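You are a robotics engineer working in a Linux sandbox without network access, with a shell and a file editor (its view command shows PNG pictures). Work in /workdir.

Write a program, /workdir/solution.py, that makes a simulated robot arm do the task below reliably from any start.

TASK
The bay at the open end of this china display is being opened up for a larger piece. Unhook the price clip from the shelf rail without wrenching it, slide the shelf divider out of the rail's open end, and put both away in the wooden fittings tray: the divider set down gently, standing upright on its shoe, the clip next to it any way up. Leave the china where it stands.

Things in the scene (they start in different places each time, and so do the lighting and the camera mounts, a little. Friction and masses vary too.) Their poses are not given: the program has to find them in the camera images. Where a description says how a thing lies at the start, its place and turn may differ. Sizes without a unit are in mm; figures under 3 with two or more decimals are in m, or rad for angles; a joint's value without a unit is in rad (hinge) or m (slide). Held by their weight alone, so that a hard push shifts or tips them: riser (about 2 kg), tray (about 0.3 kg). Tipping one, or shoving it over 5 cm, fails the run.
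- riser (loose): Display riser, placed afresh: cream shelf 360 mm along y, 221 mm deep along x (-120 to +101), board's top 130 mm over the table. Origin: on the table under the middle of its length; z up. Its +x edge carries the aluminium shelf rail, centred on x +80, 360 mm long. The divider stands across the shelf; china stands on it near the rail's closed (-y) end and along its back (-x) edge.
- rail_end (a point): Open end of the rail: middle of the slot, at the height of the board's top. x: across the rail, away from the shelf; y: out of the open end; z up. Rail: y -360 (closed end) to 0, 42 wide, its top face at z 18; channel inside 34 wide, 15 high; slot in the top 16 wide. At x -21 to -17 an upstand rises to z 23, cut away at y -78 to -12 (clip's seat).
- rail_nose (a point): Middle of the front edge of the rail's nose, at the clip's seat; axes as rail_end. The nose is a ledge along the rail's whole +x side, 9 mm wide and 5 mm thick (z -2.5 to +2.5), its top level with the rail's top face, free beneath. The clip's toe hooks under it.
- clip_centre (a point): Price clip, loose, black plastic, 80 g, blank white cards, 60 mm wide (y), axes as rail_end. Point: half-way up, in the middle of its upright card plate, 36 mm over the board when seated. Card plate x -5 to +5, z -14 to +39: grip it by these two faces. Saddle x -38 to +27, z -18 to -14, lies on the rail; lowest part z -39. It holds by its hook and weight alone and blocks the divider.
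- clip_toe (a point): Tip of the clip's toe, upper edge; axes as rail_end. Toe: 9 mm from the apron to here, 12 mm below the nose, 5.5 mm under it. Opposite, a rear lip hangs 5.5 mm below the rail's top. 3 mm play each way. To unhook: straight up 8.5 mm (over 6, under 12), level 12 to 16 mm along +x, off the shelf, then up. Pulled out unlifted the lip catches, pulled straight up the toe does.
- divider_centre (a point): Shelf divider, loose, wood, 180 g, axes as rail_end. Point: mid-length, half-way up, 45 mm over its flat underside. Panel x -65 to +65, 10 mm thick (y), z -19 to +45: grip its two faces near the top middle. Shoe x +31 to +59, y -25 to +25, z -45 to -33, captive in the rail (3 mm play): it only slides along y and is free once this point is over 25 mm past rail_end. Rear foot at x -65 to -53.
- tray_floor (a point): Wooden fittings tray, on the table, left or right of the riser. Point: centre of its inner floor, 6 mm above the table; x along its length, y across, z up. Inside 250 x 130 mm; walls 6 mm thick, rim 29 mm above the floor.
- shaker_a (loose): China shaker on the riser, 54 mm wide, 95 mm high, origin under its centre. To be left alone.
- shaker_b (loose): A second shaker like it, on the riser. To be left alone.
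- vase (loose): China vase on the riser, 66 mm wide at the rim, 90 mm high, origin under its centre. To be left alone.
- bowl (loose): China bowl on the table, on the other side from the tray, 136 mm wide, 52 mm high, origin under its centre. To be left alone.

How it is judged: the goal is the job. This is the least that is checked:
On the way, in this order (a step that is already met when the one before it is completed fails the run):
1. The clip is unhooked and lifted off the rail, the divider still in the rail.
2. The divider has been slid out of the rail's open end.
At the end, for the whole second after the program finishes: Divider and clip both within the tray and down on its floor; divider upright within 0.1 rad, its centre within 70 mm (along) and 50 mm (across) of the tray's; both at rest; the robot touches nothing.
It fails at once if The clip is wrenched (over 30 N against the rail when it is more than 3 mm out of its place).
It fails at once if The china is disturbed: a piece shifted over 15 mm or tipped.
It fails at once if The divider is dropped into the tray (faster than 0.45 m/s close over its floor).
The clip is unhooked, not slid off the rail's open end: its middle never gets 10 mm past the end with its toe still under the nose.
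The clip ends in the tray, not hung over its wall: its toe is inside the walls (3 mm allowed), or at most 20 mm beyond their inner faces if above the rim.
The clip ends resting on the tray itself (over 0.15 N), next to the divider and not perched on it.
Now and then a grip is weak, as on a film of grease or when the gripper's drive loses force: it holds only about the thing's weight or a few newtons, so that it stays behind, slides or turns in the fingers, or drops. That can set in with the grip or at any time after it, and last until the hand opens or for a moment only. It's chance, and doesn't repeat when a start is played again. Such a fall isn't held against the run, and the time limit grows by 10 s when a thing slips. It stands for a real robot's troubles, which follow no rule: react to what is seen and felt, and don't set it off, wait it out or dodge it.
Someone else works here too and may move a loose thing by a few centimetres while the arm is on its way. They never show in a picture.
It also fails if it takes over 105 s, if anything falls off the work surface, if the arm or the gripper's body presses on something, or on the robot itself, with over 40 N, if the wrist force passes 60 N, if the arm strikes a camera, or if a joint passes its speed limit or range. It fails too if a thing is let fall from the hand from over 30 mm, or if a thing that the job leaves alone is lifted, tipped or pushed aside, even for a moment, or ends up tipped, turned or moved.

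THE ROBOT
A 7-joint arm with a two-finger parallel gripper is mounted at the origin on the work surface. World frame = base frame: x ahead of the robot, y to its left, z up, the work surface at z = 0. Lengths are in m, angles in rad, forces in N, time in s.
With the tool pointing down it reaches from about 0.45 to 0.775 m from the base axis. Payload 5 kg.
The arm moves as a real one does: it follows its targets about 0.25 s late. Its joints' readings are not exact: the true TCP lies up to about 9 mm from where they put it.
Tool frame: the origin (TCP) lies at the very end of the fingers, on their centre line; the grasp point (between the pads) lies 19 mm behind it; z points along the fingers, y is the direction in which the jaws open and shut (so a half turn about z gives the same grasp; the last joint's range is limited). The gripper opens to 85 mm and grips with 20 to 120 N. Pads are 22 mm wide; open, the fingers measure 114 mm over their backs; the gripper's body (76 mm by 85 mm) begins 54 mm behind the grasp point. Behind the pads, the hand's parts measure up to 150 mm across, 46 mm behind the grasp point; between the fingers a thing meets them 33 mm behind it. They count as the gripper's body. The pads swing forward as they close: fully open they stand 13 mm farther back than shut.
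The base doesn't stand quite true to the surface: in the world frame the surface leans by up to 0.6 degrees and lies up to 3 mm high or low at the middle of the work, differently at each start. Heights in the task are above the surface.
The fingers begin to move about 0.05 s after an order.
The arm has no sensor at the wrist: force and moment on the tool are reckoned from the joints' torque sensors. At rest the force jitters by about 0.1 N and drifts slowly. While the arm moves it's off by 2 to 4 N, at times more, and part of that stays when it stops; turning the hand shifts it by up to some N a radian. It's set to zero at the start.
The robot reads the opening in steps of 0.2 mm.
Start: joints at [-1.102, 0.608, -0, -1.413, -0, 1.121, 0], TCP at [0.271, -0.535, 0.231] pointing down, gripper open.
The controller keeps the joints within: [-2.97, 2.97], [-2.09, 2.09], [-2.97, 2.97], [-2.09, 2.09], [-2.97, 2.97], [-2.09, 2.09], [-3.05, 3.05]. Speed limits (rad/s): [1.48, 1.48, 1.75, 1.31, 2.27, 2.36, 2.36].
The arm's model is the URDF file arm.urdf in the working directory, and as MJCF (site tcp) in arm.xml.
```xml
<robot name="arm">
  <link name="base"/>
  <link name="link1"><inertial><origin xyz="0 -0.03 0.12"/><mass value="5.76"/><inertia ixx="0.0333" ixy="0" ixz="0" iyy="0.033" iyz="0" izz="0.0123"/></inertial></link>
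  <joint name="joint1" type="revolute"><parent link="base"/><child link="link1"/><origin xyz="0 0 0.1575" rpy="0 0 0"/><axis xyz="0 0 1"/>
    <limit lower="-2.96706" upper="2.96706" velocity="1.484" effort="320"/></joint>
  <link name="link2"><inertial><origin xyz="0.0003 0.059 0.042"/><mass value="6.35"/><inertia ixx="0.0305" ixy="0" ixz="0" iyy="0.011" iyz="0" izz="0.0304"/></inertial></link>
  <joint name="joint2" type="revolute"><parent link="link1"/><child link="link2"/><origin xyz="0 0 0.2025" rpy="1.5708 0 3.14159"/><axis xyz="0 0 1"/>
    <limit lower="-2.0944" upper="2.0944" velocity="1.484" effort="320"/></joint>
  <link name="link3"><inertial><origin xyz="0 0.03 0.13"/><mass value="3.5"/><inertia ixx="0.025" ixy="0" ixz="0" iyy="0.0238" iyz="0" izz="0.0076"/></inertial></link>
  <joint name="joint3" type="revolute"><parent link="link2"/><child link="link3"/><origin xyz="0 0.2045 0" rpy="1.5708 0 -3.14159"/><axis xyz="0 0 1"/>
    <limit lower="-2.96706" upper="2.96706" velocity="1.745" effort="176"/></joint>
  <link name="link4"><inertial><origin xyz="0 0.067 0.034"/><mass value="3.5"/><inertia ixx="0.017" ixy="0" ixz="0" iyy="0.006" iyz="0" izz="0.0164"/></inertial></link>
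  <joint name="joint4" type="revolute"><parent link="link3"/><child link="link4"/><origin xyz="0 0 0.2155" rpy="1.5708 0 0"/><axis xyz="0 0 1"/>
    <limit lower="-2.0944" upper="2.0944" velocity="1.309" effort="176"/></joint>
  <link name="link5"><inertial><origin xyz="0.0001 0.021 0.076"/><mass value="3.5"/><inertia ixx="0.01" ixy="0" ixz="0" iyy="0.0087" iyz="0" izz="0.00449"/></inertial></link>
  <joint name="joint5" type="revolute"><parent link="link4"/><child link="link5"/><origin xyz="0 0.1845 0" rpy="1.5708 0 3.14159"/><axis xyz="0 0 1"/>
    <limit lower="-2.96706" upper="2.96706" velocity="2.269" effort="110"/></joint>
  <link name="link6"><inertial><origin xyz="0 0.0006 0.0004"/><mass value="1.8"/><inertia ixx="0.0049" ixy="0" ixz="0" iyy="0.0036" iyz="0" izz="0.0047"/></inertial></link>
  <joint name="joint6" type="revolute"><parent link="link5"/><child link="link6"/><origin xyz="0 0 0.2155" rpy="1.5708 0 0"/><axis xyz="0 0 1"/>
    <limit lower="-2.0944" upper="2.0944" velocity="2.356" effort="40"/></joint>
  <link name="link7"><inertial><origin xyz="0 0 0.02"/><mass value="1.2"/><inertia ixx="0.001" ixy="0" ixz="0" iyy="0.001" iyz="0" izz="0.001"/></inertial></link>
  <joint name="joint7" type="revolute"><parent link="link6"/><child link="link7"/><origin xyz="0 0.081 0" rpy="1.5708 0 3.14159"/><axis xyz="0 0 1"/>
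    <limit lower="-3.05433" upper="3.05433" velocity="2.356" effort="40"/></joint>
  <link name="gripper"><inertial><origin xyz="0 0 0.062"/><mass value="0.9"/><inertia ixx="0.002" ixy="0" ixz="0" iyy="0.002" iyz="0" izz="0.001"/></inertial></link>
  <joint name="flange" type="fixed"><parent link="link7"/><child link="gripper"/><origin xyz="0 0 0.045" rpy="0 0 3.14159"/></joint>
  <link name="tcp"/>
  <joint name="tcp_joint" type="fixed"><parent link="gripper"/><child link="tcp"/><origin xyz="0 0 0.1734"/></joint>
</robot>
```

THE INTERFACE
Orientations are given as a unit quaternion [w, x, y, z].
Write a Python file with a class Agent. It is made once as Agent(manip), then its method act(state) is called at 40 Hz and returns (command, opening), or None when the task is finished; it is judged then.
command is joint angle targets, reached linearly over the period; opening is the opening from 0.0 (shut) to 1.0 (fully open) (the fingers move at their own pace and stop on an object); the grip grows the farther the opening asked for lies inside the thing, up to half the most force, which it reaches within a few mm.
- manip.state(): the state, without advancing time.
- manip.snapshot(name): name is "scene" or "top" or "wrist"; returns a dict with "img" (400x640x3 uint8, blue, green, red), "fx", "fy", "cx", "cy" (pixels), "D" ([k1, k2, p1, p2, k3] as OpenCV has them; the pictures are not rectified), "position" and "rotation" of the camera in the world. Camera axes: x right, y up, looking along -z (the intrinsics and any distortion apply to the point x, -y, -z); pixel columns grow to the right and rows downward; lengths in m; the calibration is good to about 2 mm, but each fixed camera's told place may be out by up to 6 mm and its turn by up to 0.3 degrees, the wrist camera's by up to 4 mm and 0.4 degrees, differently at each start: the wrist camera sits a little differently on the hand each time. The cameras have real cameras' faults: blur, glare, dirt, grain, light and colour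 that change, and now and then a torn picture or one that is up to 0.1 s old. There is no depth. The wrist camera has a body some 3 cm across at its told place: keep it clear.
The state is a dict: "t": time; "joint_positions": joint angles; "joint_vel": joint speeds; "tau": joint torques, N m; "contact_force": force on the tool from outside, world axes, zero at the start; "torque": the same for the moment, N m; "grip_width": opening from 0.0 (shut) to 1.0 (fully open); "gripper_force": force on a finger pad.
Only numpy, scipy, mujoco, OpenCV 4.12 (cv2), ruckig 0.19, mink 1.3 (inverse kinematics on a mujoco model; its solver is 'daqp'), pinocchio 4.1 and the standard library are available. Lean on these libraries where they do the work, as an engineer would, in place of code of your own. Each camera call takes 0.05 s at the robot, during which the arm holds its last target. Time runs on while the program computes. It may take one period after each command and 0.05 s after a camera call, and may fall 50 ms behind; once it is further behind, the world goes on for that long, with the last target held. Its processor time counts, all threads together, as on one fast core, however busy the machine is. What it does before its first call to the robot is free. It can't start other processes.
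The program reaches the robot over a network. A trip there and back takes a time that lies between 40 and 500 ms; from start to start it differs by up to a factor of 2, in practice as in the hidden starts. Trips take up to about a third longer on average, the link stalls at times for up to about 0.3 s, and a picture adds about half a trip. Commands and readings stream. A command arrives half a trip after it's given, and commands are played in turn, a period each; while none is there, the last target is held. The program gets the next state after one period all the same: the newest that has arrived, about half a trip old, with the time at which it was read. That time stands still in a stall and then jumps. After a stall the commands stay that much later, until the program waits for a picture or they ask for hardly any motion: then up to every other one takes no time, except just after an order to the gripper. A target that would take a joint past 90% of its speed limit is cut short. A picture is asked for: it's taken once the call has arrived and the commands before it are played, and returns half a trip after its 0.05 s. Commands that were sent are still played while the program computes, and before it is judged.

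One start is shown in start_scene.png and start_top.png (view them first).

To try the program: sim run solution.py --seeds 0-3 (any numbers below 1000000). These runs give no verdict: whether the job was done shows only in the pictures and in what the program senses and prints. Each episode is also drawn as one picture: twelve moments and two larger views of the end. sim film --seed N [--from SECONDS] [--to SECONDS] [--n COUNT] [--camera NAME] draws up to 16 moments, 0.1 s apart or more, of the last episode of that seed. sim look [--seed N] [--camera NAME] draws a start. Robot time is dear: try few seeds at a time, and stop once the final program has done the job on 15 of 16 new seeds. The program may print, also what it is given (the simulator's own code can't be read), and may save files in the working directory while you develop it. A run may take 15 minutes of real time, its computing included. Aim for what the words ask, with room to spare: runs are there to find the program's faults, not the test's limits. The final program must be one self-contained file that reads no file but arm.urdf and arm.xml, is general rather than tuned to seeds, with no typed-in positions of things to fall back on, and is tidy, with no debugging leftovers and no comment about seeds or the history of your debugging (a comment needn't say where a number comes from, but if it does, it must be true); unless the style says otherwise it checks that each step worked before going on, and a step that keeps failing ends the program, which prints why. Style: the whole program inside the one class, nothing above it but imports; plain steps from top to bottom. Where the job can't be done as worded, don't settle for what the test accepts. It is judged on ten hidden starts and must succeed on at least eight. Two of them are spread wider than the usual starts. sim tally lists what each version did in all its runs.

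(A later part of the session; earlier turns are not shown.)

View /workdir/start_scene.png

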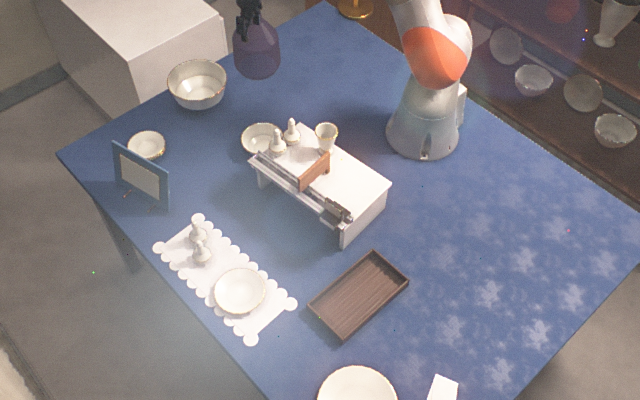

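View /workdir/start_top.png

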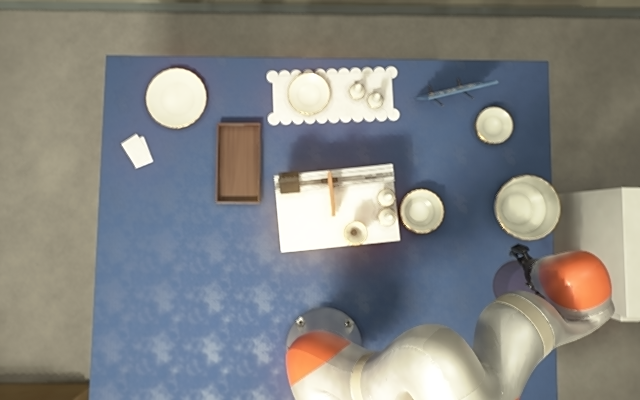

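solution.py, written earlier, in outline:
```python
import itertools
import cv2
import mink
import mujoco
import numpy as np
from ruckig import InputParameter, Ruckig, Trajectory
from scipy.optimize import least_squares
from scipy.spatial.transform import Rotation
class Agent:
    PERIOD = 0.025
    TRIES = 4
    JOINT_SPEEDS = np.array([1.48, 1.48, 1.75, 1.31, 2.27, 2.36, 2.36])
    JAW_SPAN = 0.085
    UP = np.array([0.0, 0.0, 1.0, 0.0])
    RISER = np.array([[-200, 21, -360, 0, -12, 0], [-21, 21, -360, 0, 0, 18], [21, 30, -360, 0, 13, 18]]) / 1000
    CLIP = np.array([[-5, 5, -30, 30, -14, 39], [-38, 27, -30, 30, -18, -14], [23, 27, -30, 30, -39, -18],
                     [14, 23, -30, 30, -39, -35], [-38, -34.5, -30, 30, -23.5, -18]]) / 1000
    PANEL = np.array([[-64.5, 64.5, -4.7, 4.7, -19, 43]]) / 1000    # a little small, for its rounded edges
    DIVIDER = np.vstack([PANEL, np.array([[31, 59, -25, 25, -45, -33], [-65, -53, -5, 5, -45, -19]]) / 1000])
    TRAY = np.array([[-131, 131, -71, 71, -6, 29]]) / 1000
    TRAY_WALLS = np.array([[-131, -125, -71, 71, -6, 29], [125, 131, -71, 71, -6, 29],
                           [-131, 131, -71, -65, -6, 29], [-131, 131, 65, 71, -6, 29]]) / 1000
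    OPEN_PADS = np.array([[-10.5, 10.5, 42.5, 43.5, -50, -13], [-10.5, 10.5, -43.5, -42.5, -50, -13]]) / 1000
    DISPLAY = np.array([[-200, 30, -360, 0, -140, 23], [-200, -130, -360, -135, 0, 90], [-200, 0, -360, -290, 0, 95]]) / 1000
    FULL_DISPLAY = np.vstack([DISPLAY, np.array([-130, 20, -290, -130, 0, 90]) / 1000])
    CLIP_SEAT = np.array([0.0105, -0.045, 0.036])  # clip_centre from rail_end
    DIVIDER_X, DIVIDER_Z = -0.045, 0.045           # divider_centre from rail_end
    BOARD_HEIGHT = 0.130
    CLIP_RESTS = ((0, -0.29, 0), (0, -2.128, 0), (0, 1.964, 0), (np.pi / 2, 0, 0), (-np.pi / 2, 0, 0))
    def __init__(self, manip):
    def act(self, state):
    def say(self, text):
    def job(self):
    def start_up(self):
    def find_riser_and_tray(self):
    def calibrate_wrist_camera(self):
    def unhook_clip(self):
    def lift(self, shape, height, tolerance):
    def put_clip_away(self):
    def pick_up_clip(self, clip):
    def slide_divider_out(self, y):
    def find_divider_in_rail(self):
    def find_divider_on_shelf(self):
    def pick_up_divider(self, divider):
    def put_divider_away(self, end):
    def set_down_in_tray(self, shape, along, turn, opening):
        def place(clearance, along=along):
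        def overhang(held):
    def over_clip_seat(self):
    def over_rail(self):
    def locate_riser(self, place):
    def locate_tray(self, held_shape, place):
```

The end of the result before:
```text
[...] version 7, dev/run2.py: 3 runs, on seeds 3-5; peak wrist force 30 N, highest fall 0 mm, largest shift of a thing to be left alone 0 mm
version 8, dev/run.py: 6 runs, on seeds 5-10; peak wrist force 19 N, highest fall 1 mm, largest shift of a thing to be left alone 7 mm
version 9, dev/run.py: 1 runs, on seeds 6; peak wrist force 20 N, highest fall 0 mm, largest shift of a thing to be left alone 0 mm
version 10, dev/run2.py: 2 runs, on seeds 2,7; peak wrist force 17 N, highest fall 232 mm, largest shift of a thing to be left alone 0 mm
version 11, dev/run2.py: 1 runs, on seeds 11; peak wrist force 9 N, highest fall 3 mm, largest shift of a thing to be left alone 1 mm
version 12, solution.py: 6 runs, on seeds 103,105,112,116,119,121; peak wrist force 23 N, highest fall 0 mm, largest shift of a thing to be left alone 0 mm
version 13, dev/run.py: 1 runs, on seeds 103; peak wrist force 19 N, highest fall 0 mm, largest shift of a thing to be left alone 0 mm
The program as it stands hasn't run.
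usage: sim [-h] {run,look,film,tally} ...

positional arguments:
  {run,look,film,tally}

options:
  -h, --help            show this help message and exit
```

```bash
cd /workdir; sed -n 262,470p solution.py
```

```bash
cd /workdir; sed -n 470,660p solution.py; wc -l solution.py; cat dev/shim.py dev/show.py dev/ed.py
```

```text
        return None

    def find_divider_on_shelf(self):
        """The pose of a divider that stands on the board, turned any way."""
        middle = self.rail @ self.frame(-0.1, -0.16, self.DIVIDER_Z)
        top_face = np.c_[self.PANEL[:, :4], self.PANEL[:, 5] - 0.001, self.PANEL[:, 5]]
        near = np.arange(-0.012, 0.0125, 0.002)
        for side in (0.0, 0.04):
            yield from self.travel(self.hand_at(middle, -0.03, side, 0.15, 0))
            view = yield from self.picture()
            rough, _ = self.best(self.search(view, top_face, "warm", middle @ self.frame(rz=yaw), 0.003, middle,
                                             x=np.arange(-0.06, 0.061, 0.004), y=np.arange(-0.12, 0.121, 0.004))
                                 for yaw in np.arange(0, np.pi, 0.07))
            guesses = [self.search(view, self.DIVIDER, "any", rough @ self.frame(rz=turn), 0.002, x=near, y=near, rz=5 * near)[0]
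                       for turn in (0, np.pi)]
            divider, match = self.best_fit(view, self.DIVIDER, "any", guesses, (0.003, 0.003, 0.001, 0, 0, 0.03), 4)
            if match > 0.6:
                return divider
        raise RuntimeError("the wrist camera finds the divider neither in the rail nor on the shelf")

    def pick_up_divider(self, divider):
        """Take a divider that stands free."""
        for x in (0.003, -0.012, 0.018):
            grasp = self.hand_at(divider, x, 0, 0.010, 0)
            grasp[3] = np.arctan(np.tan(grasp[3]))
            if self.has_room(grasp, 0.4, self.DISPLAY):
                yield from self.take(divider, grasp, 0.4, 0.010)
                return
        raise RuntimeError("the divider stands where the hand has no room to take it")

    def put_divider_away(self, end):
        """Stand the divider lengthwise in the tray's free end."""
        for _ in range(self.TRIES):
            released, felt = yield from self.set_down_in_tray(self.DIVIDER, 0.045 * end, 0, 0.5)
            divider = yield from self.find_standing_divider(released)
            if divider is None and felt:
                self.say("the divider was felt to stand on the tray's floor, but the camera cannot confirm it")
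                return
            if divider is None:
                raise RuntimeError("the divider fell and is not standing, and the hand cannot set it up again")
            x, y, _ = self.corners(self.DIVIDER, np.linalg.inv(self.tray) @ divider).T
            if abs(x).max() < 0.127 and abs(y).max() < 0.067:
                self.say("divider upright in the tray")
                return
            self.say("the divider is not in its place")
            yield from self.pick_up_divider(divider)
        raise RuntimeError("the divider will not stay in the tray")

    def set_down_in_tray(self, shape, along, turn, opening):
        """Carry the held thing to a place along the tray and set it down.

        Returns its pose when it left the hand, and whether it was felt to touch down.
        """
        # Keep to the side away from the riser, as far as the opening fingers allow.
        riser_side = np.sign((np.linalg.inv(self.tray) @ self.rail @ [0, -0.18, 0, 1])[1])
        across = -riser_side * (0.004 if turn == 0 and opening > 0.5 else 0.018)

        def place(clearance, along=along):
            """The hand target that puts the thing over its place, its lowest point this far over the floor."""
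            goal = self.hand_at(self.tray, along, across, clearance, turn)
            if not self.wrist_can_turn(goal):
                goal[3] -= np.pi * np.sign(goal[3])
            corners = self.corners(shape, self.tool(goal * [0, 0, 0, 1]) @ self.held)
            goal[:2] -= (corners.max(0) + corners.min(0))[:2] / 2
            goal[2] -= corners[:, 2].min()
            return goal

        def overhang(held):
            return self.corners(shape, held)[:, 2].max()

        as_gripped, felt = self.held, False
        # Looking along the tray, the camera sees its end only from the far half.
        high, low = (0.10, along if turn else abs(along)), (0.042, along)
        yield from self.travel(place(*high))
        for stage in (high, low):
            if not self.hand_is_empty():
                goal = self.within_reach(place(*stage))
                yield from self.move(np.r_[goal[:2], self.target[2], goal[3]], goal, speed=0.2)
                view = yield from self.locate_tray(shape, lambda: place(*stage))
                seen = self.fit_held(view, shape, self.held)
                if seen is not None and overhang(seen) > overhang(self.held) + 0.007:
                    self.say("it has slipped in the fingers")
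                    self.held = seen
        if not self.hand_is_empty():
            yield from self.move(place(0.036), speed=0.1)
            yield from self.push(place(0.011) - self.target, 0.01 if seen is None else 0.035, 6)
        if not self.hand_is_empty():
            # With a light grip the thing gives in the fingers and lands flat, where the arm would not give.
            if self.grip_is_firm():
                self.opening = self.light_grip
            lowest = place(overhang(as_gripped) - overhang(self.held) - 0.006)
            felt = not (yield from self.push((lowest - self.target) * self.UP, 0.005, 3))
        if self.hand_is_empty():
            self.say("it fell from the hand")
        yield from self.let_go(opening)
        return self.last_in_hand, felt

    # ---------------------------------------------------------------- finding things

    def over_clip_seat(self):
        return self.within_reach(self.hand_at(self.rail, 0, -0.06, 0.16, -np.pi / 2))

    def over_rail(self):
        return self.within_reach(self.hand_at(self.rail, self.DIVIDER_X, -0.15, 0.175, 0))

    def locate_riser(self, place):
        """Locate the riser and go to place(), which depends on it, until the two agree. Returns the last picture."""
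        grid = np.arange(-0.054, 0.055, 0.006)
        for _ in range(2 * self.TRIES):
            view = yield from self.picture()
            guesses = [self.search(view, self.RISER, colour, self.rail, 0.005, x=grid, y=grid, rz=3 * grid[::2])[0]
                       for colour in ("light", "warm")]
            rail, match = self.best_fit(view, self.RISER, "light", guesses, (0.01, 0.01, 0.003, 0, 0, 0.05))
            if match > 0.5:
                self.rail = rail
                if np.linalg.norm((place() - self.target) * [1, 1, 1, 0.2]) < 0.025:
                    return view
                yield from self.move(place())
        raise RuntimeError("the wrist camera does not find the riser")

    def locate_tray(self, held_shape, place):
        """Locate the tray and go to place(), which depends on it, until the two agree. Returns the last picture."""
        grid = np.arange(-0.066, 0.067, 0.006)
        for _ in range(2 * self.TRIES):
            view = yield from self.picture()
            around = dict(view, shown=view["shown"].copy())
            self.hide(around, held_shape, view["hand"] @ self.held)
            tray, _ = self.search(around, self.TRAY, "warm", self.tray, 0.005, x=grid, y=grid, rz=4 * grid[1::2])
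            tray, match = self.fit(around, self.TRAY, "warm", tray, (0.01, 0.01, 0.003, 0, 0, 0.05))
            if match > 0.55:
                self.tray = tray
                goal = self.within_reach(place())
                if np.linalg.norm((goal - self.target) * [1, 1, 1, 0.1]) < 0.03:
                    return view
                yield from self.move(goal, speed=0.2)
        raise RuntimeError("the wrist camera does not find the tray")

    def straddle(self, shape, pose, grasp, x_range):
        """Lower the open fingers round a thing in the rail and centre them on it. Returns its pose.

        With an x_range of 0 the thing is only looked for along the rail.
        """
        goal = self.hand_at(pose, *grasp)
        if self.target[2] > goal[2] + 0.07:
            yield from self.move(goal + 0.065 * self.UP, goal, speed=0.15)
        else:
            yield from self.move(goal, speed=0.05)
        for _ in range(self.TRIES):
            view = yield from self.picture()
            seen, _ = self.search(view, shape, "any", pose, 0.001,
                                  x=np.arange(-x_range, x_range + 0.0005, 0.001), y=np.arange(-0.024, 0.0245, 0.001))
            seen, match = self.best_fit(view, shape, "any", [pose, seen], (0.003, 0.003, 0.002, 0, 0, 0.01), 5)
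            if match > 0.5:
                shift = (np.linalg.inv(pose) @ seen)[:2, 3] * [x_range > 0, 1]
                pose = pose @ self.frame(*shift)
                yield from self.move(self.hand_at(pose, *grasp), speed=0.05)
                if np.linalg.norm(shift) < 0.004:
                    return pose
        raise RuntimeError("the wrist camera does not show the thing between the fingers")

    def see_held(self, shape, expected):
        """The held thing's pose in the tool frame as the wrist camera sees it, or None."""
        for _ in range(3):
            seen = self.fit_held((yield from self.picture()), shape, expected)
            if seen is not None:
                return seen
        return None

    def fit_held(self, view, shape, expected):
        """A held thing can slide down the pads and turn about their middle."""
        pads = view["hand"] @ self.frame(z=-0.019)
        sigma = (0.0005, 0.0003, 0.005, 0, 0.03, 0.003)
        pose, match = self.fit(view, shape, "any", view["hand"] @ expected, sigma, 4, pads)
        slipped, _ = self.search(view, shape, "any", view["hand"] @ expected, 0.0015, pads,
                                 z=np.arange(-0.004, 0.036, 0.002), ry=np.arange(-0.4, 0.41, 0.025))
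        slipped, slipped_match = self.fit(view, shape, "any", slipped, sigma, 4, pads)
        if slipped_match > match + 0.05:
            pose, match = slipped, slipped_match
        pose, match = self.fit(view, shape, "any", pose, sigma, 3, pads)
        return np.linalg.inv(view["hand"]) @ pose if match > 0.45 else None

    @staticmethod
    def slid(before, after):
        """How far the spot that lay between the pads has gone down the fingers."""
        return (after @ np.linalg.inv(before) @ [0, 0, -0.019, 1])[2] + 0.019

    def see_clip_where_left(self, released):
        """The clip's pose if it is in the tray or on the rail right where it left the hand, or None."""
        spot = released[:2, 3]
        seat = self.rail @ self.frame(*self.CLIP_SEAT)
        if np.linalg.norm(spot - seat[:2, 3]) < 0.08:
            yield from self.travel(self.over_clip_seat())
            view = yield from self.picture()
            perches = [seat @ self.frame(x, z=0.003, ry=0.13) for x in (0.008, 0.012, 0.016)]
            clip, match = self.best_fit(view, self.CLIP, "any", [seat, *perches], (0.003, 0.003, 0.001, 0, 0.03, 0.03), 6)
            return clip if match > 0.65 else None
        if released[2, 3] > self.tray[2, 3] + 0.06:
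            return None
        yield from self.travel(np.r_[spot, self.tray[2, 3] + 0.19, self.target[3]])
        for _ in range(2):
            view = yield from self.picture()
            clip, match = self.match_clip([view], [spot], [released @ self.frame(0, 0, 0, *self.CLIP_RESTS[0]), released])
            if match > 0.5:
                return clip
        return None

    def find_fallen_clip(self, near):
        """Look for the clip from high up, then from close by. Returns its pose on the surface it lies on."""
        attitudes = [self.frame(rz=yaw) @ self.frame(0, 0, 0, *rest)
```

```text
        attitudes = [self.frame(rz=yaw) @ self.frame(0, 0, 0, *rest)
                     for rest in self.CLIP_RESTS for yaw in np.arange(0, 2 * np.pi, np.pi / 9)]
        ahead = self.tool(self.target)[:2, 0]
        for shift in (-0.04, -0.17, 0.10):
            yield from self.travel(np.r_[near + shift * ahead, self.rail[2, 3] + 0.19, self.target[3]])
            far = yield from self.picture()
            self.hide(far, self.RISER[1:], self.rail)
            clip, match = self.match_clip([far], self.dark_spots(far, near), attitudes)
            if match > 0.5:
                goal = np.r_[clip[:2, 3] + [0.03, 0.01], clip[2, 3] + 0.14, self.target[3]]
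                if not self.has_room(goal - 0.03 * self.UP, 1.0, self.FULL_DISPLAY):
                    goal[2] = self.rail[2, 3] + 0.14
                yield from self.travel(goal)
                close = yield from self.picture()
                clip, match = self.match_clip([close, far], [clip[:2, 3]], attitudes)
                if match > 0.55:
                    return clip
        raise RuntimeError("the clip fell and cannot be found")

    def dark_spots(self, view, near):
        """Places of clip-sized patches that differ from their surroundings and are not as white as china."""
        grid = np.arange(-0.3, 0.3, 0.004)
        x, y = np.meshgrid(grid + near[0], grid + near[1], indexing="ij")
        plane = np.dstack([x, y, np.full_like(x, self.tray[2, 3] + 0.03)])
        at = self.pixels(view, self.apply(view["from_world"], plane))
        flat = self.sample(view["img"], at)
        patch, around = (np.log(cv2.medianBlur(flat, size) + 15.0) for size in (5, 35))
        change = patch - around
        odd = np.minimum(np.hypot(np.minimum(change[..., 1], 0), 2 * (change[..., 2] - change[..., 0])), 0.7)
        grey = np.exp(-(np.ptp(patch, axis=2) / 0.3) ** 2) * (patch[..., 1] < np.log(215))
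        score = cv2.blur(odd * grey * self.sample(view["shown"], at), (11, 11))
        spots = []
        for _ in range(3):
            k = score.argmax()
            score[np.hypot(x - x.flat[k], y - y.flat[k]) < 0.05] = 0
            eye, spot = np.linalg.inv(view["from_world"])[:3, 3], plane.reshape(-1, 3)[k]
            on_board = eye + (spot - eye) * (eye[2] - self.rail[2, 3] - 0.03) / (eye[2] - spot[2])
            spots.append(on_board[:2] if self.surface_height(on_board[:2]) == self.rail[2, 3] else spot[:2])
        return spots

    def match_clip(self, views, spots, attitudes):
        """Try the clip in these attitudes around each spot; return the pose that fits all views best, and how well."""
        grid = np.arange(-0.02, 0.021, 0.004)
        tried = []
        for spot, attitude in itertools.product(spots, attitudes):
            pose = self.frame(*(spot - attitude[:2, 3])) @ attitude
            pose[2, 3] += self.surface_height(spot) - self.corners(self.CLIP, pose)[:, 2].min()
            tried.append(self.search(views[0], self.CLIP, "any", pose, 0.002, about=self.frame(*spot),
                                     x=grid, y=grid, rz=(-0.12, 0, 0.12)))
        best = None, -1
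        for pose, _ in sorted(tried, key=lambda found: -found[1])[:10]:
            fits = [self.fit(view, self.CLIP, "any", pose, (0.003, 0.003, 0.001, 0, 0, 0.07), 5, self.frame(*pose[:3, 3]))
                    for view in views]
            match = np.mean([match for _, match in fits])
            if match > best[1]:
                best = fits[0][0], match
        return best

    def find_standing_divider(self, released):
        """The divider's pose if it stands upright near where it left the hand, or None."""
        spot = released[:2, 3]
        guess = self.frame(*spot, self.surface_height(spot) + 0.045, rz=self.yaw(released))
        grid = np.arange(-0.06, 0.061, 0.004)
        for side in (0.0, 0.03):
            yield from self.travel(np.r_[guess[:3, 3] + [-0.02, side, 0.15], self.target[3]])
            view = yield from self.picture()
            divider, _ = self.search(view, self.DIVIDER, "any", guess, 0.002, x=grid, y=grid, rz=np.arange(-0.4, 0.41, 0.05))
            divider, match = self.fit(view, self.DIVIDER, "any", divider, (0.004, 0.004, 0.002, 0, 0, 0.05), reach=5)
            if match > 0.5:
                return divider
        return None

    def surface_height(self, spot):
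        if self.inside(self.RISER[:1], self.rail, np.r_[spot, self.rail[2, 3] - 0.005][None], 0):
            return self.rail[2, 3]
        in_tray = self.inside(self.TRAY, self.tray, np.r_[spot, self.tray[2, 3]][None], 0)
        return self.tray[2, 3] - (0 if in_tray else 0.006)

    # ---------------------------------------------------------------- pictures

    def picture(self):
        """A wrist picture with the arm at rest, with the hand's pose and a mask of what the hand leaves shown."""
        yield from self.hold(max(0.6 - self.still, self.PERIOD))
        for _ in range(3):
            view = self.manip.snapshot("wrist")
            view["hand"] = self.camera_pose(view) @ np.linalg.inv(self.mount)
            if np.linalg.norm(view["hand"][:3, 3] - self.target[:3]) < 0.001:
                break
            yield from self.hold(0.15)
        view["from_world"] = np.linalg.inv(view["hand"] @ self.camera_fix @ self.mount)
        view["shown"] = np.zeros(view["img"].shape[:2], np.float32)
        view["shown"][3:-3, 3:-3] = 1
        self.hide(view, self.fingers(self.manip.state()["grip_width"]), view["hand"])
        return view

    def hide(self, view, shape, pose):
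        for box in shape:
            outline = self.pixels(view, self.corners(box[None], view["from_world"] @ pose))
            hull = cv2.convexHull(outline.round().astype(np.int32))
            cv2.fillConvexPoly(view["shown"], hull, 0)
            cv2.polylines(view["shown"], [hull], True, 0, 5)

    def find_rectangle(self, view, likeness, height, size, max_turn):
        """The level rectangle within reach that is most like the thing inside and least like it just outside."""
        cell = 0.005
        grid = np.arange(-0.65, 0.65, cell)
        u, v = np.meshgrid(grid, grid, indexing="ij")
        plane = np.dstack([u + 0.5, v, np.full_like(u, height)])
        flat = self.sample(likeness.astype(np.float32), self.pixels(view, self.apply(view["from_world"], plane)))
        nx, ny = (round(side / cell / 2) for side in size)
        best, best_score = None, -np.inf
        for yaw in np.arange(-max_turn, max_turn, 0.06):
            turn = cv2.getRotationMatrix2D((len(grid) / 2, len(grid) / 2), -np.degrees(yaw), 1)
            turned = cv2.warpAffine(flat, turn, flat.shape)
            strips = ((cv2.blur(turned, (2 * ny - 1, 3)), nx, 0), (cv2.blur(turned, (3, 2 * nx - 1)), ny, 1))
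            sides = [np.roll(strip, k * (n - 2), axis) - np.roll(strip, k * (n + 2), axis)
                     for strip, n, axis in strips for k in (1, -1)]
            score = cv2.blur(turned, (2 * ny - 1, 2 * nx - 1)) + np.mean(sides, 0) + 0.5 * np.min(sides, 0)
            x, y = 0.5 + u * np.cos(yaw) - v * np.sin(yaw), u * np.sin(yaw) + v * np.cos(yaw)
            score[(x * x + y * y > 0.85 ** 2) | (x < 0.28) | (abs(y) > 0.55)] = -np.inf
            k = score.argmax()
            if score.flat[k] > best_score:
                best, best_score = self.frame(x.flat[k], y.flat[k], height, rz=yaw), score.flat[k]
        return best, best_score

    def search(self, view, shape, colour, pose, gap, about=None, **offsets):
        """Try a grid of offsets from pose, in its own frame or in about.

        Returns the pose with the most contrast from gap inside its outline to gap outside, and that contrast.
        """
        about = pose if about is None else about
        points, normals = self.outline(view, shape, pose, 60, colour == "any")
        axes = [offsets.get(name, [0.0]) for name in ("x", "y", "z", "rx", "ry", "rz")]
        grid = np.stack(np.meshgrid(*axes), axis=-1).reshape(-1, 6)
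        moves = np.tile(np.eye(4), (len(grid), 1, 1))
        moves[:, :3, 3] = grid[:, :3]
        moves[:, :3, :3] = Rotation.from_rotvec(grid[:, 3:]).as_matrix()
        poses = about @ moves @ (np.linalg.inv(about) @ pose)
        inner, outer = (self.pixels(view, self.apply(view["from_world"] @ poses, points + side * gap * normals))
                        for side in (-1, 1))
        likeness = self.likeness(view, colour)
        step = np.tanh(self.contrast(self.sample(likeness, inner), self.sample(likeness, outer)) / 0.3)
        score = (step * self.sample(view["shown"], inner) * self.sample(view["shown"], outer)).mean(1)
        # Where the picture leaves a direction open, the smaller offset wins.
        score -= 0.02 * ((grid / (abs(grid).max(0) + 1e-9)) ** 2).sum(1)
        return poses[score.argmax()], score.max()

    def best_fit(self, view, shape, colour, guesses, *settings):
        return self.best(self.fit(view, shape, colour, guess, *settings) for guess in guesses)

    @staticmethod
    def best(found):
        """Of several (pose, score), the one with the highest score."""
        return max(found, key=lambda pair: pair[1])

    def fit(self, view, shape, colour, pose, sigma, reach=10, about=None):
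        """Pull the shape's outline onto the picture's edges, looking up to reach pixels away.

        sigma is how far each of (x, y, z, rx, ry, rz) may be off, in the pose's own frame or in about; 0 keeps it.
        Returns the pose and the share of the visible outline that then lies on an edge.
        """
        about = pose if about is None else about
        within = np.linalg.inv(about) @ pose
        sigma = np.array(sigma, float)
        likeness = self.likeness(view, colour)

        def moved(x):
            offset = sigma.copy()
            offset[sigma > 0] *= x
            return about @ self.frame(*offset) @ within

        def project(x, points):
            return self.pixels(view, self.apply(view["from_world"] @ moved(x), points))

        def miss(x):
            return ((project(x, points) - edges) * across).sum(1)

        def residuals(x):
            error, scale = miss(x), max(span / 4, 0.7)
            return np.r_[weight * np.sign(error) * scale * np.sqrt(np.log1p((error / scale) ** 2)), x]

        x = np.zeros(np.count_nonzero(sigma))
        for span in (reach, (reach + 3) / 2, 3, 3):
            points, normals = self.outline(view, shape, moved(x), 160, colour == "any")
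            shown = self.sample(view["shown"], project(x, points)[None])[0] > 0.5
            if shown.sum() < 15:
                return pose, 0.0
            points, normals = points[shown], normals[shown]
            eye = np.linalg.inv(view["from_world"] @ moved(x))[:3, 3]
            at = project(x, points)
            along = project(x, points + 1e-3 * np.cross(normals, points - eye)) - at
919 solution.py

import pickle, time, sys
Plain = Agent
class Agent(Plain):
    def __init__(s, manip):
        super().__init__(manip); s.log=[]; s.views=[]; s.fixed=[]
        snap=manip.snapshot
        class M:
            state=staticmethod(manip.state)
            @staticmethod
            def snapshot(n):
                v=snap(n); v['name']=n; v['t']=manip.state()['t']; v['fits']=[]; s.views.append(v); return v
        s.manip=M
    def fit(s, view, shape, colour, pose, sigma, *a, **k):
        p,m=super().fit(view,shape,colour,pose,sigma,*a,**k)
        name=[n for n in dir(Plain) if getattr(Plain,n) is shape]
        view['fits'].append((name[0] if name else '?',shape,colour,pose,sigma,p,m)); return p,m
    def act(s, st):
        try: r=super().act(st)
        except Exception:
            import traceback; print(traceback.format_exc()); r=None
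        s.log.append((st,s.target.copy(),s.opening))
        if r is None or st['t']>getattr(s,'dumpat',102):
            s.dumpat=999
            for v in s.views: v.pop('colours',None)
            top=[v for v in s.views if v['name']=='top'][0]
            f=f'data/r_{time.time():.0f}_{top["position"][0]*1e4:.0f}.pkl'; print('file',f,'trip',round((s.views[1]['t']-s.views[0]['t']-0.05)/1.5,2))
            pickle.dump((s.log,s.views),open(f,'wb'))
        return r
    def slid(s,a,b):
        r=Plain.slid(a,b)
        if a is not b: s.notes=getattr(s,'notes','')+f' {r*1e3:.1f}'
        return r
    def say(s,t):
        print(f"{s.state['t']:5.1f} {t}   [{getattr(s,'notes','')}]"); s.notes=''
    def let_go(s,o):
        if s.held is not None:
            sh=s.CLIP if abs(s.held[0,0])<0.5 or s.held[2,3]<0.004 and False else s.DIVIDER
            s.notes=getattr(s,'notes','')+f" rel z{(s.corners(sh,s.tool(s.target)@s.held)[:,2].min()-s.tray[2,3])*1e3:.1f} g{s.state['gripper_force']:.0f} Fmax{max(l[0]['contact_force'][2] for l in s.log[-40:])-s.log[-60][0]['contact_force'][2]:.0f}"
        yield from super().let_go(o)
import sys,pickle,cv2,numpy as np; sys.path.insert(0,'.')
from solution import Agent
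from scipy.spatial.transform import Rotation
np.set_printoptions(precision=1,suppress=True,linewidth=200)
s=Agent(None)
def six(T): return np.r_[T[:3,3]*1e3,Rotation.from_matrix(T[:3,:3]).as_rotvec()*1e3]
def draw(v):
    I=(255*(v['img']/255.)**0.7).astype(np.uint8)
    if 'shown' in v:
        cv2.drawContours(I,cv2.findContours((v['shown']>0).astype(np.uint8),cv2.RETR_LIST,1)[0],-1,(120,0,120),1)
    for n,shape,col,p0,sig,p,m in (v['fits'] if len(v['fits'])<4 else [max(v['fits'],key=lambda f:f[-1])]):
        P,N=s.outline(v,shape,p,110,col=='any')
        for u in s.pixels(v,s.apply(v['from_world']@p,P)): cv2.circle(I,tuple(int(a) for a in np.clip(u*8,-1e5,1e5)),7,(0,255,0) if m>.5 else (0,0,255),-1,cv2.LINE_AA,3)
    cv2.putText(I,f"{v['t']:.1f} "+' '.join(f"{f[0]}:{f[-1]:.2f}" for f in v['fits'][-3:]),(5,15),0,.5,(0,255,255),1)
    return I
def sheet(I,f='m.png'):
    I=I+[np.zeros_like(I[0])]*(-len(I)%3); cv2.imwrite(f,np.vstack([np.hstack(I[i:i+3]) for i in range(0,len(I),3)]))
if __name__=='__main__':
    log,views=pickle.load(open(sys.argv[1],'rb'))
    a,b=(float(sys.argv[2]),float(sys.argv[3])) if len(sys.argv)>2 else (0,999)
    V=[v for v in views if 'hand' in v and a<=v['t']<=b]
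    for v in V:
        for n,shape,col,p0,sig,p,m in v['fits']: print(f"{v['t']:.1f}",n,six(p),'d',six(np.linalg.inv(p0)@p),round(m,2))
    sheet([draw(v) for v in V][:24])
import re
def method(s,name,new):
    m=re.search(r'(    @staticmethod\n)?    def '+name+r'\(.*?(?=\n    def |\n    @staticmethod|\n    # -----|\Z)',s,re.S)
    assert m,name
    return s[:m.start()]+(new.strip('\n')+'\n' if new else '')+s[m.end()+(0 if new else 1):]
def rep(s,a,b):
    assert s.count(a)==1,(a,s.count(a)); return s.replace(a,b)
```

```bash
cd /workdir; cat > dev/coarse.py <<'E'
import sys,pickle,glob,os,cv2,numpy as np; sys.path.insert(0,'.')
from solution import Agent
log,views=pickle.load(open('data/r_1799220027_4180.pkl','rb'))
top=[v for v in views if v['name']=='top'][0]
fs=sorted(glob.glob('pics/look_*'),key=os.path.getmtime)
s=Agent(None)
out=[]
for i,f in enumerate(fs):
    img=cv2.imread(f)
    if img.shape[:2]!=(400,640): img=cv2.resize(img,(640,400),interpolation=cv2.INTER_AREA)
    view=dict(top,img=img); view["from_world"] = np.linalg.inv(s.camera_pose(view))
    blue, green, red = cv2.split(cv2.GaussianBlur(view["img"], (0, 0), 0.8).astype(np.float32))
    cloth, white = np.percentile(red, [25, 97])
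    r=[]
    for cut in (0.75,0.85,0.92):
        brown = np.clip(10 * (red - blue) / (red + green + blue + 30) + 0.3, 0, 1) * (green < cut * white)
        p,sc=s.find_rectangle(view, brown, 0.035, (0.262, 0.142), np.pi / 2); r.append((p[0,3],p[1,3],sc))
    print(500+i,round(float(white)),' | '.join('%.2f %.2f %.2f'%x for x in r))
    if 500+i in (515,528,529): out.append(img)
cv2.imwrite('m.png',np.hstack(out))
E
python3 dev/coarse.py
```

View /workdir/m.png

```text
500 246 0.44 0.40 2.33 | 0.44 0.40 2.33 | 0.44 0.40 2.33
501 249 0.66 0.30 2.28 | 0.66 0.30 2.28 | 0.66 0.30 2.28
502 251 0.54 -0.22 2.25 | 0.54 -0.22 2.25 | 0.54 -0.22 2.25
503 243 0.57 0.31 2.28 | 0.57 0.31 2.28 | 0.57 0.31 2.28
504 255 0.40 -0.39 2.29 | 0.40 -0.39 2.29 | 0.40 -0.39 2.29
505 252 0.42 -0.47 2.25 | 0.42 -0.47 2.25 | 0.42 -0.47 2.25
506 255 0.37 0.44 2.27 | 0.37 0.44 2.30 | 0.37 0.44 2.30
507 251 0.43 0.39 2.36 | 0.43 0.39 2.36 | 0.43 0.39 2.36
508 231 0.37 -0.23 2.18 | 0.37 -0.23 2.18 | 0.37 -0.23 2.18
509 249 0.51 0.40 2.15 | 0.51 0.40 2.15 | 0.51 0.40 2.15
510 255 0.52 -0.27 2.26 | 0.52 -0.27 2.26 | 0.52 -0.27 2.26
511 252 0.55 0.28 1.90 | 0.55 0.28 1.90 | 0.55 0.28 1.90
512 245 0.57 0.43 2.18 | 0.57 0.43 2.18 | 0.57 0.43 2.18
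513 252 0.50 0.36 2.27 | 0.50 0.36 2.27 | 0.50 0.36 2.27
514 253 0.37 0.41 2.35 | 0.37 0.41 2.35 | 0.37 0.41 2.35
515 248 0.46 -0.41 1.43 | 0.46 -0.41 1.43 | 0.46 -0.41 1.43
516 246 0.48 -0.35 2.34 | 0.48 -0.35 2.34 | 0.48 -0.35 2.34
517 249 0.37 -0.38 2.02 | 0.37 -0.38 2.02 | 0.37 -0.38 2.02
518 255 0.38 -0.34 2.30 | 0.38 -0.34 2.30 | 0.38 -0.34 2.30
519 249 0.44 0.44 1.97 | 0.44 0.44 1.97 | 0.44 0.44 1.97
520 248 0.64 -0.29 2.13 | 0.64 -0.29 2.13 | 0.64 -0.29 2.12
521 255 0.57 -0.35 2.37 | 0.57 -0.35 2.37 | 0.57 -0.35 2.37
522 255 0.43 0.42 2.07 | 0.43 0.42 2.07 | 0.43 0.42 2.07
523 251 0.39 -0.40 2.06 | 0.39 -0.40 2.06 | 0.39 -0.40 2.06
524 255 0.57 -0.38 2.28 | 0.57 -0.38 2.26 | 0.57 -0.38 2.24
525 247 0.55 -0.41 2.25 | 0.55 -0.41 2.23 | 0.55 -0.41 2.22
526 235 0.40 -0.39 1.96 | 0.40 -0.39 1.96 | 0.40 -0.39 1.96
527 251 0.46 -0.36 2.27 | 0.46 -0.36 2.27 | 0.46 -0.36 2.27
528 255 0.40 -0.38 1.06 | 0.40 -0.38 1.20 | 0.40 -0.38 1.18
529 255 0.53 0.28 0.47 | 0.52 0.29 1.20 | 0.53 0.29 1.32
530 243 0.44 -0.31 2.23 | 0.44 -0.31 2.22 | 0.44 -0.31 2.22
531 245 0.41 -0.39 2.30 | 0.41 -0.39 2.30 | 0.41 -0.39 2.30
532 248 0.51 0.46 2.23 | 0.51 0.46 2.23 | 0.51 0.46 2.23
533 251 0.49 0.42 2.26 | 0.49 0.42 2.26 | 0.49 0.42 2.26
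534 255 0.44 -0.41 2.31 | 0.44 -0.41 2.31 | 0.44 -0.41 2.31
535 249 0.53 0.41 2.34 | 0.53 0.41 2.34 | 0.53 0.41 2.34
536 251 0.46 0.34 2.23 | 0.46 0.34 2.23 | 0.46 0.34 2.23
537 247 0.39 0.42 2.40 | 0.39 0.42 2.40 | 0.39 0.42 2.40
538 248 0.46 0.31 2.34 | 0.46 0.31 2.34 | 0.46 0.31 2.34
539 252 0.40 0.44 2.27 | 0.40 0.44 2.27 | 0.40 0.44 2.27
540 254 0.44 0.44 2.34 | 0.44 0.44 2.34 | 0.44 0.44 2.34
541 246 0.42 0.37 2.32 | 0.42 0.37 2.32 | 0.42 0.37 2.32
542 252 0.39 0.39 2.04 | 0.39 0.39 2.04 | 0.39 0.39 2.04
543 248 0.42 0.45 2.34 | 0.42 0.45 2.34 | 0.42 0.45 2.34
544 250 0.49 0.41 2.32 | 0.49 0.41 2.32 | 0.49 0.41 2.32
545 249 0.40 -0.35 1.88 | 0.40 -0.35 1.88 | 0.40 -0.35 1.88
546 250 0.49 -0.45 2.24 | 0.49 -0.45 2.24 | 0.49 -0.45 2.24
547 248 0.55 -0.36 2.29 | 0.55 -0.36 2.29 | 0.55 -0.36 2.29
548 249 0.41 0.45 2.26 | 0.41 0.45 2.26 | 0.41 0.45 2.26
549 254 0.42 -0.39 2.29 | 0.42 -0.39 2.29 | 0.42 -0.39 2.29
550 252 0.39 0.40 2.37 | 0.39 0.40 2.37 | 0.39 0.40 2.37
551 245 0.59 -0.35 2.31 | 0.59 -0.35 2.31 | 0.59 -0.35 2.31
552 255 0.43 0.24 2.27 | 0.43 0.24 2.27 | 0.43 0.24 2.27
553 240 0.47 0.38 1.51 | 0.47 0.38 1.51 | 0.47 0.38 1.51
554 255 0.45 0.39 2.28 | 0.45 0.39 2.28 | 0.45 0.39 2.28
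555 250 0.35 -0.40 2.14 | 0.35 -0.40 2.14 | 0.35 -0.40 2.14
556 247 0.43 -0.39 2.31 | 0.43 -0.39 2.31 | 0.43 -0.39 2.31
557 247 0.51 0.35 2.12 | 0.51 0.35 2.12 | 0.51 0.35 2.10
558 255 0.61 0.25 2.11 | 0.61 0.25 2.11 | 0.61 0.25 2.11
559 255 0.39 0.26 2.15 | 0.39 0.26 2.15 | 0.39 0.26 2.15
```

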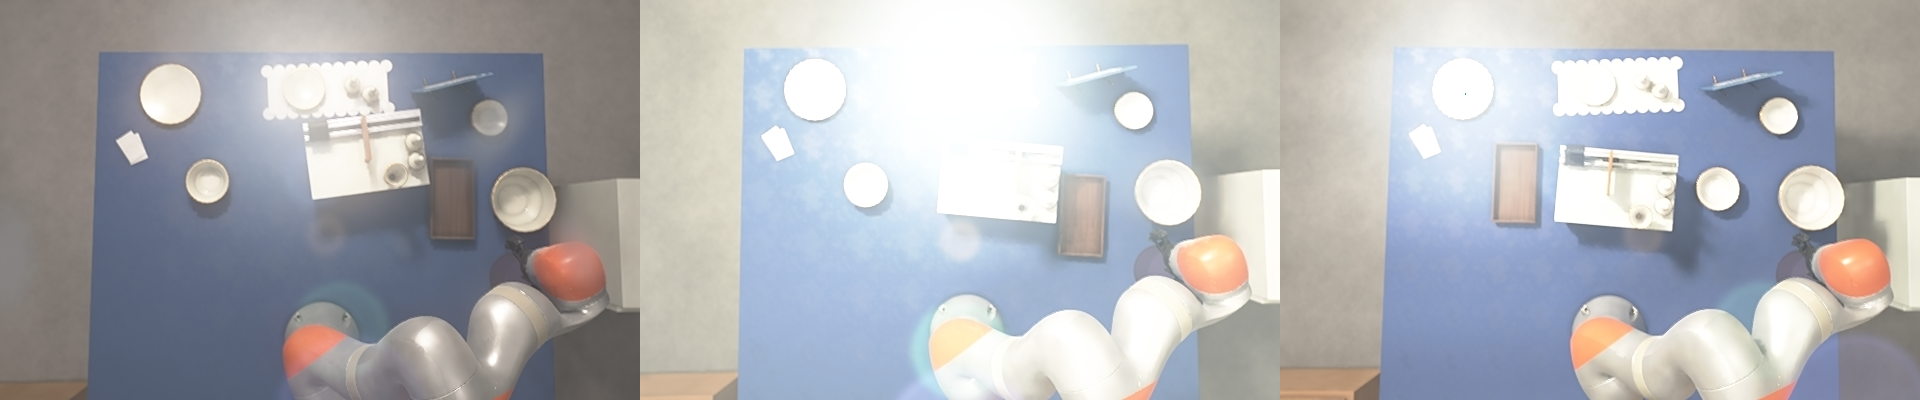

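```bash
cd /workdir; python3 - <<'E'
s=open('dev/coarse.py').read()
s=s.replace('''    for cut in (0.75,0.85,0.92):
        brown = np.clip(10 * (red - blue) / (red + green + blue + 30) + 0.3, 0, 1) * (green < cut * white)
''','''    warmth=(red - blue) / (red + green + blue + 30); cw=np.percentile(warmth,25)
    for brown in (np.clip(10*warmth+0.3,0,1)*(green<0.85*white), np.clip(1-2*warmth/cw,0,1)*(green<0.85*white),np.clip(0.8-2*warmth/cw,0,1)*(green<0.88*white),np.clip(10*warmth+0.7,0,1)*(green<0.88*white)):
''').replace("round(float(white))","round(float(cw),2)")
open('dev/coarse.py','w').write(s)
E
python3 dev/coarse.py
```

```text
500 -0.1 0.44 0.40 2.33 | 0.44 0.40 2.18 | 0.44 0.40 2.25 | 0.44 0.40 2.18
501 -0.12 0.66 0.30 2.28 | 0.66 0.30 2.10 | 0.66 0.29 2.15 | 0.66 0.29 2.14
502 -0.11 0.54 -0.22 2.25 | 0.54 -0.22 1.97 | 0.54 -0.22 2.07 | 0.54 -0.22 1.99
503 -0.17 0.57 0.31 2.28 | 0.57 0.31 2.29 | 0.57 0.31 2.36 | 0.57 0.31 2.36
504 -0.13 0.40 -0.39 2.29 | 0.40 -0.39 2.06 | 0.40 -0.39 2.12 | 0.40 -0.39 2.11
505 -0.1 0.42 -0.47 2.25 | 0.42 -0.47 1.99 | 0.42 -0.47 2.06 | 0.42 -0.47 2.00
506 -0.11 0.37 0.44 2.30 | 0.37 0.44 2.10 | 0.37 0.44 2.17 | 0.37 0.44 2.12
507 -0.1 0.43 0.39 2.36 | 0.43 0.39 2.17 | 0.43 0.39 2.24 | 0.43 0.39 2.17
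508 -0.11 0.37 -0.23 2.18 | 0.37 -0.23 2.15 | 0.37 -0.23 2.24 | 0.37 -0.23 2.17
509 -0.11 0.51 0.40 2.15 | 0.51 0.40 1.88 | 0.51 0.40 1.95 | 0.51 0.40 1.91
510 -0.1 0.52 -0.27 2.26 | 0.52 -0.27 2.06 | 0.52 -0.27 2.12 | 0.52 -0.27 2.08
511 -0.09 0.55 0.28 1.90 | 0.55 0.28 1.73 | 0.55 0.28 1.76 | 0.55 0.28 1.71
512 -0.11 0.57 0.43 2.18 | 0.57 0.43 2.04 | 0.57 0.43 2.15 | 0.57 0.43 2.07
513 -0.11 0.50 0.36 2.27 | 0.50 0.36 2.03 | 0.50 0.36 2.11 | 0.50 0.36 2.07
514 -0.13 0.37 0.41 2.35 | 0.38 0.41 2.15 | 0.37 0.41 2.21 | 0.37 0.41 2.21
515 -0.07 0.46 -0.41 1.43 | 0.45 -0.41 2.00 | 0.45 -0.41 2.04 | 0.45 -0.41 1.73
516 -0.12 0.48 -0.35 2.34 | 0.48 -0.35 2.33 | 0.48 -0.35 2.38 | 0.48 -0.35 2.34
517 -0.11 0.37 -0.38 2.02 | 0.37 -0.38 1.81 | 0.37 -0.38 1.86 | 0.37 -0.38 1.84
518 -0.1 0.38 -0.34 2.30 | 0.38 -0.34 2.06 | 0.38 -0.34 2.13 | 0.38 -0.34 2.06
519 -0.08 0.44 0.44 1.97 | 0.44 0.44 2.15 | 0.44 0.44 2.21 | 0.44 0.44 2.05
520 -0.11 0.64 -0.29 2.13 | 0.64 -0.29 2.18 | 0.64 -0.29 2.27 | 0.64 -0.29 2.18
521 -0.12 0.57 -0.35 2.37 | 0.57 -0.35 2.29 | 0.57 -0.35 2.33 | 0.57 -0.35 2.31
522 -0.08 0.43 0.42 2.07 | 0.43 0.42 1.82 | 0.43 0.42 1.88 | 0.43 0.42 1.80
523 -0.09 0.39 -0.40 2.06 | 0.38 -0.40 1.77 | 0.38 -0.40 1.84 | 0.38 -0.40 1.76
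524 -0.12 0.57 -0.38 2.26 | 0.57 -0.38 2.05 | 0.57 -0.38 2.10 | 0.57 -0.38 2.08
525 -0.14 0.55 -0.41 2.23 | 0.55 -0.41 2.03 | 0.55 -0.41 2.05 | 0.55 -0.41 2.06
526 -0.1 0.40 -0.39 1.96 | 0.40 -0.39 2.00 | 0.40 -0.39 2.08 | 0.40 -0.39 1.99
527 -0.11 0.46 -0.36 2.27 | 0.46 -0.35 2.12 | 0.46 -0.35 2.17 | 0.46 -0.35 2.13
528 -0.06 0.40 -0.38 1.20 | 0.40 -0.38 2.14 | 0.40 -0.38 2.13 | 0.40 -0.37 1.67
529 -0.09 0.52 0.29 1.20 | 0.52 0.29 2.14 | 0.52 0.29 2.23 | 0.52 0.29 1.90
530 -0.1 0.44 -0.31 2.22 | 0.44 -0.31 2.08 | 0.44 -0.31 2.13 | 0.44 -0.31 2.08
531 -0.12 0.41 -0.39 2.30 | 0.41 -0.39 2.13 | 0.41 -0.39 2.17 | 0.41 -0.39 2.15
532 -0.12 0.51 0.46 2.23 | 0.51 0.46 2.00 | 0.51 0.46 2.07 | 0.51 0.46 2.05
533 -0.1 0.49 0.42 2.26 | 0.49 0.42 1.98 | 0.49 0.42 2.06 | 0.49 0.42 1.99
534 -0.1 0.44 -0.41 2.31 | 0.45 -0.41 2.12 | 0.44 -0.41 2.18 | 0.44 -0.41 2.14
535 -0.11 0.53 0.41 2.34 | 0.53 0.41 2.21 | 0.53 0.41 2.26 | 0.53 0.41 2.22
536 -0.09 0.46 0.34 2.23 | 0.46 0.33 2.00 | 0.46 0.33 2.07 | 0.46 0.33 2.00
537 -0.1 0.39 0.42 2.40 | 0.39 0.42 2.25 | 0.39 0.42 2.31 | 0.39 0.42 2.25
538 -0.13 0.46 0.31 2.34 | 0.47 0.31 2.15 | 0.46 0.31 2.21 | 0.46 0.31 2.20
539 -0.1 0.40 0.44 2.27 | 0.40 0.44 2.06 | 0.40 0.44 2.11 | 0.40 0.44 2.05
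540 -0.14 0.44 0.44 2.34 | 0.44 0.44 2.15 | 0.44 0.44 2.21 | 0.44 0.44 2.21
541 -0.11 0.42 0.37 2.32 | 0.41 0.37 2.10 | 0.41 0.37 2.16 | 0.41 0.37 2.13
542 -0.05 0.39 0.39 2.04 | 0.39 0.39 1.80 | 0.39 0.39 1.86 | 0.39 0.39 1.62
543 -0.13 0.42 0.45 2.34 | 0.43 0.46 2.12 | 0.42 0.45 2.18 | 0.42 0.45 2.17
544 -0.13 0.49 0.41 2.32 | 0.49 0.41 2.37 | 0.49 0.41 2.40 | 0.49 0.41 2.37
545 -0.04 0.40 -0.35 1.88 | 0.40 -0.35 1.90 | 0.40 -0.35 1.99 | 0.41 -0.35 1.65
546 -0.13 0.49 -0.45 2.24 | 0.49 -0.45 2.06 | 0.49 -0.45 2.12 | 0.49 -0.45 2.10
547 -0.1 0.55 -0.36 2.29 | 0.55 -0.36 2.13 | 0.55 -0.36 2.19 | 0.55 -0.36 2.12
548 -0.12 0.41 0.45 2.26 | 0.41 0.45 2.01 | 0.41 0.45 2.08 | 0.41 0.45 2.05
549 -0.12 0.42 -0.39 2.29 | 0.42 -0.39 2.03 | 0.42 -0.39 2.10 | 0.42 -0.39 2.08
550 -0.12 0.39 0.40 2.37 | 0.39 0.40 2.23 | 0.39 0.40 2.29 | 0.39 0.40 2.25
551 -0.12 0.59 -0.35 2.31 | 0.59 -0.35 2.09 | 0.59 -0.35 2.16 | 0.59 -0.35 2.14
552 -0.13 0.43 0.24 2.27 | 0.43 0.24 2.07 | 0.43 0.24 2.13 | 0.43 0.24 2.13
553 -0.07 0.47 0.38 1.51 | 0.47 0.37 2.10 | 0.47 0.38 2.20 | 0.47 0.38 1.80
554 -0.09 0.45 0.39 2.28 | 0.45 0.39 2.16 | 0.45 0.39 2.24 | 0.45 0.39 2.14
555 -0.11 0.35 -0.40 2.14 | 0.35 -0.40 1.96 | 0.35 -0.40 2.08 | 0.35 -0.40 2.01
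556 -0.14 0.43 -0.39 2.31 | 0.43 -0.39 2.14 | 0.43 -0.39 2.20 | 0.43 -0.39 2.20
557 -0.13 0.51 0.35 2.12 | 0.51 0.35 1.88 | 0.51 0.35 1.93 | 0.51 0.35 1.93
558 -0.08 0.61 0.25 2.11 | 0.61 0.25 1.84 | 0.61 0.25 1.99 | 0.61 0.25 1.81
559 -0.07 0.39 0.26 2.15 | 0.39 0.26 1.93 | 0.39 0.26 1.97 | 0.39 0.26 1.90
```

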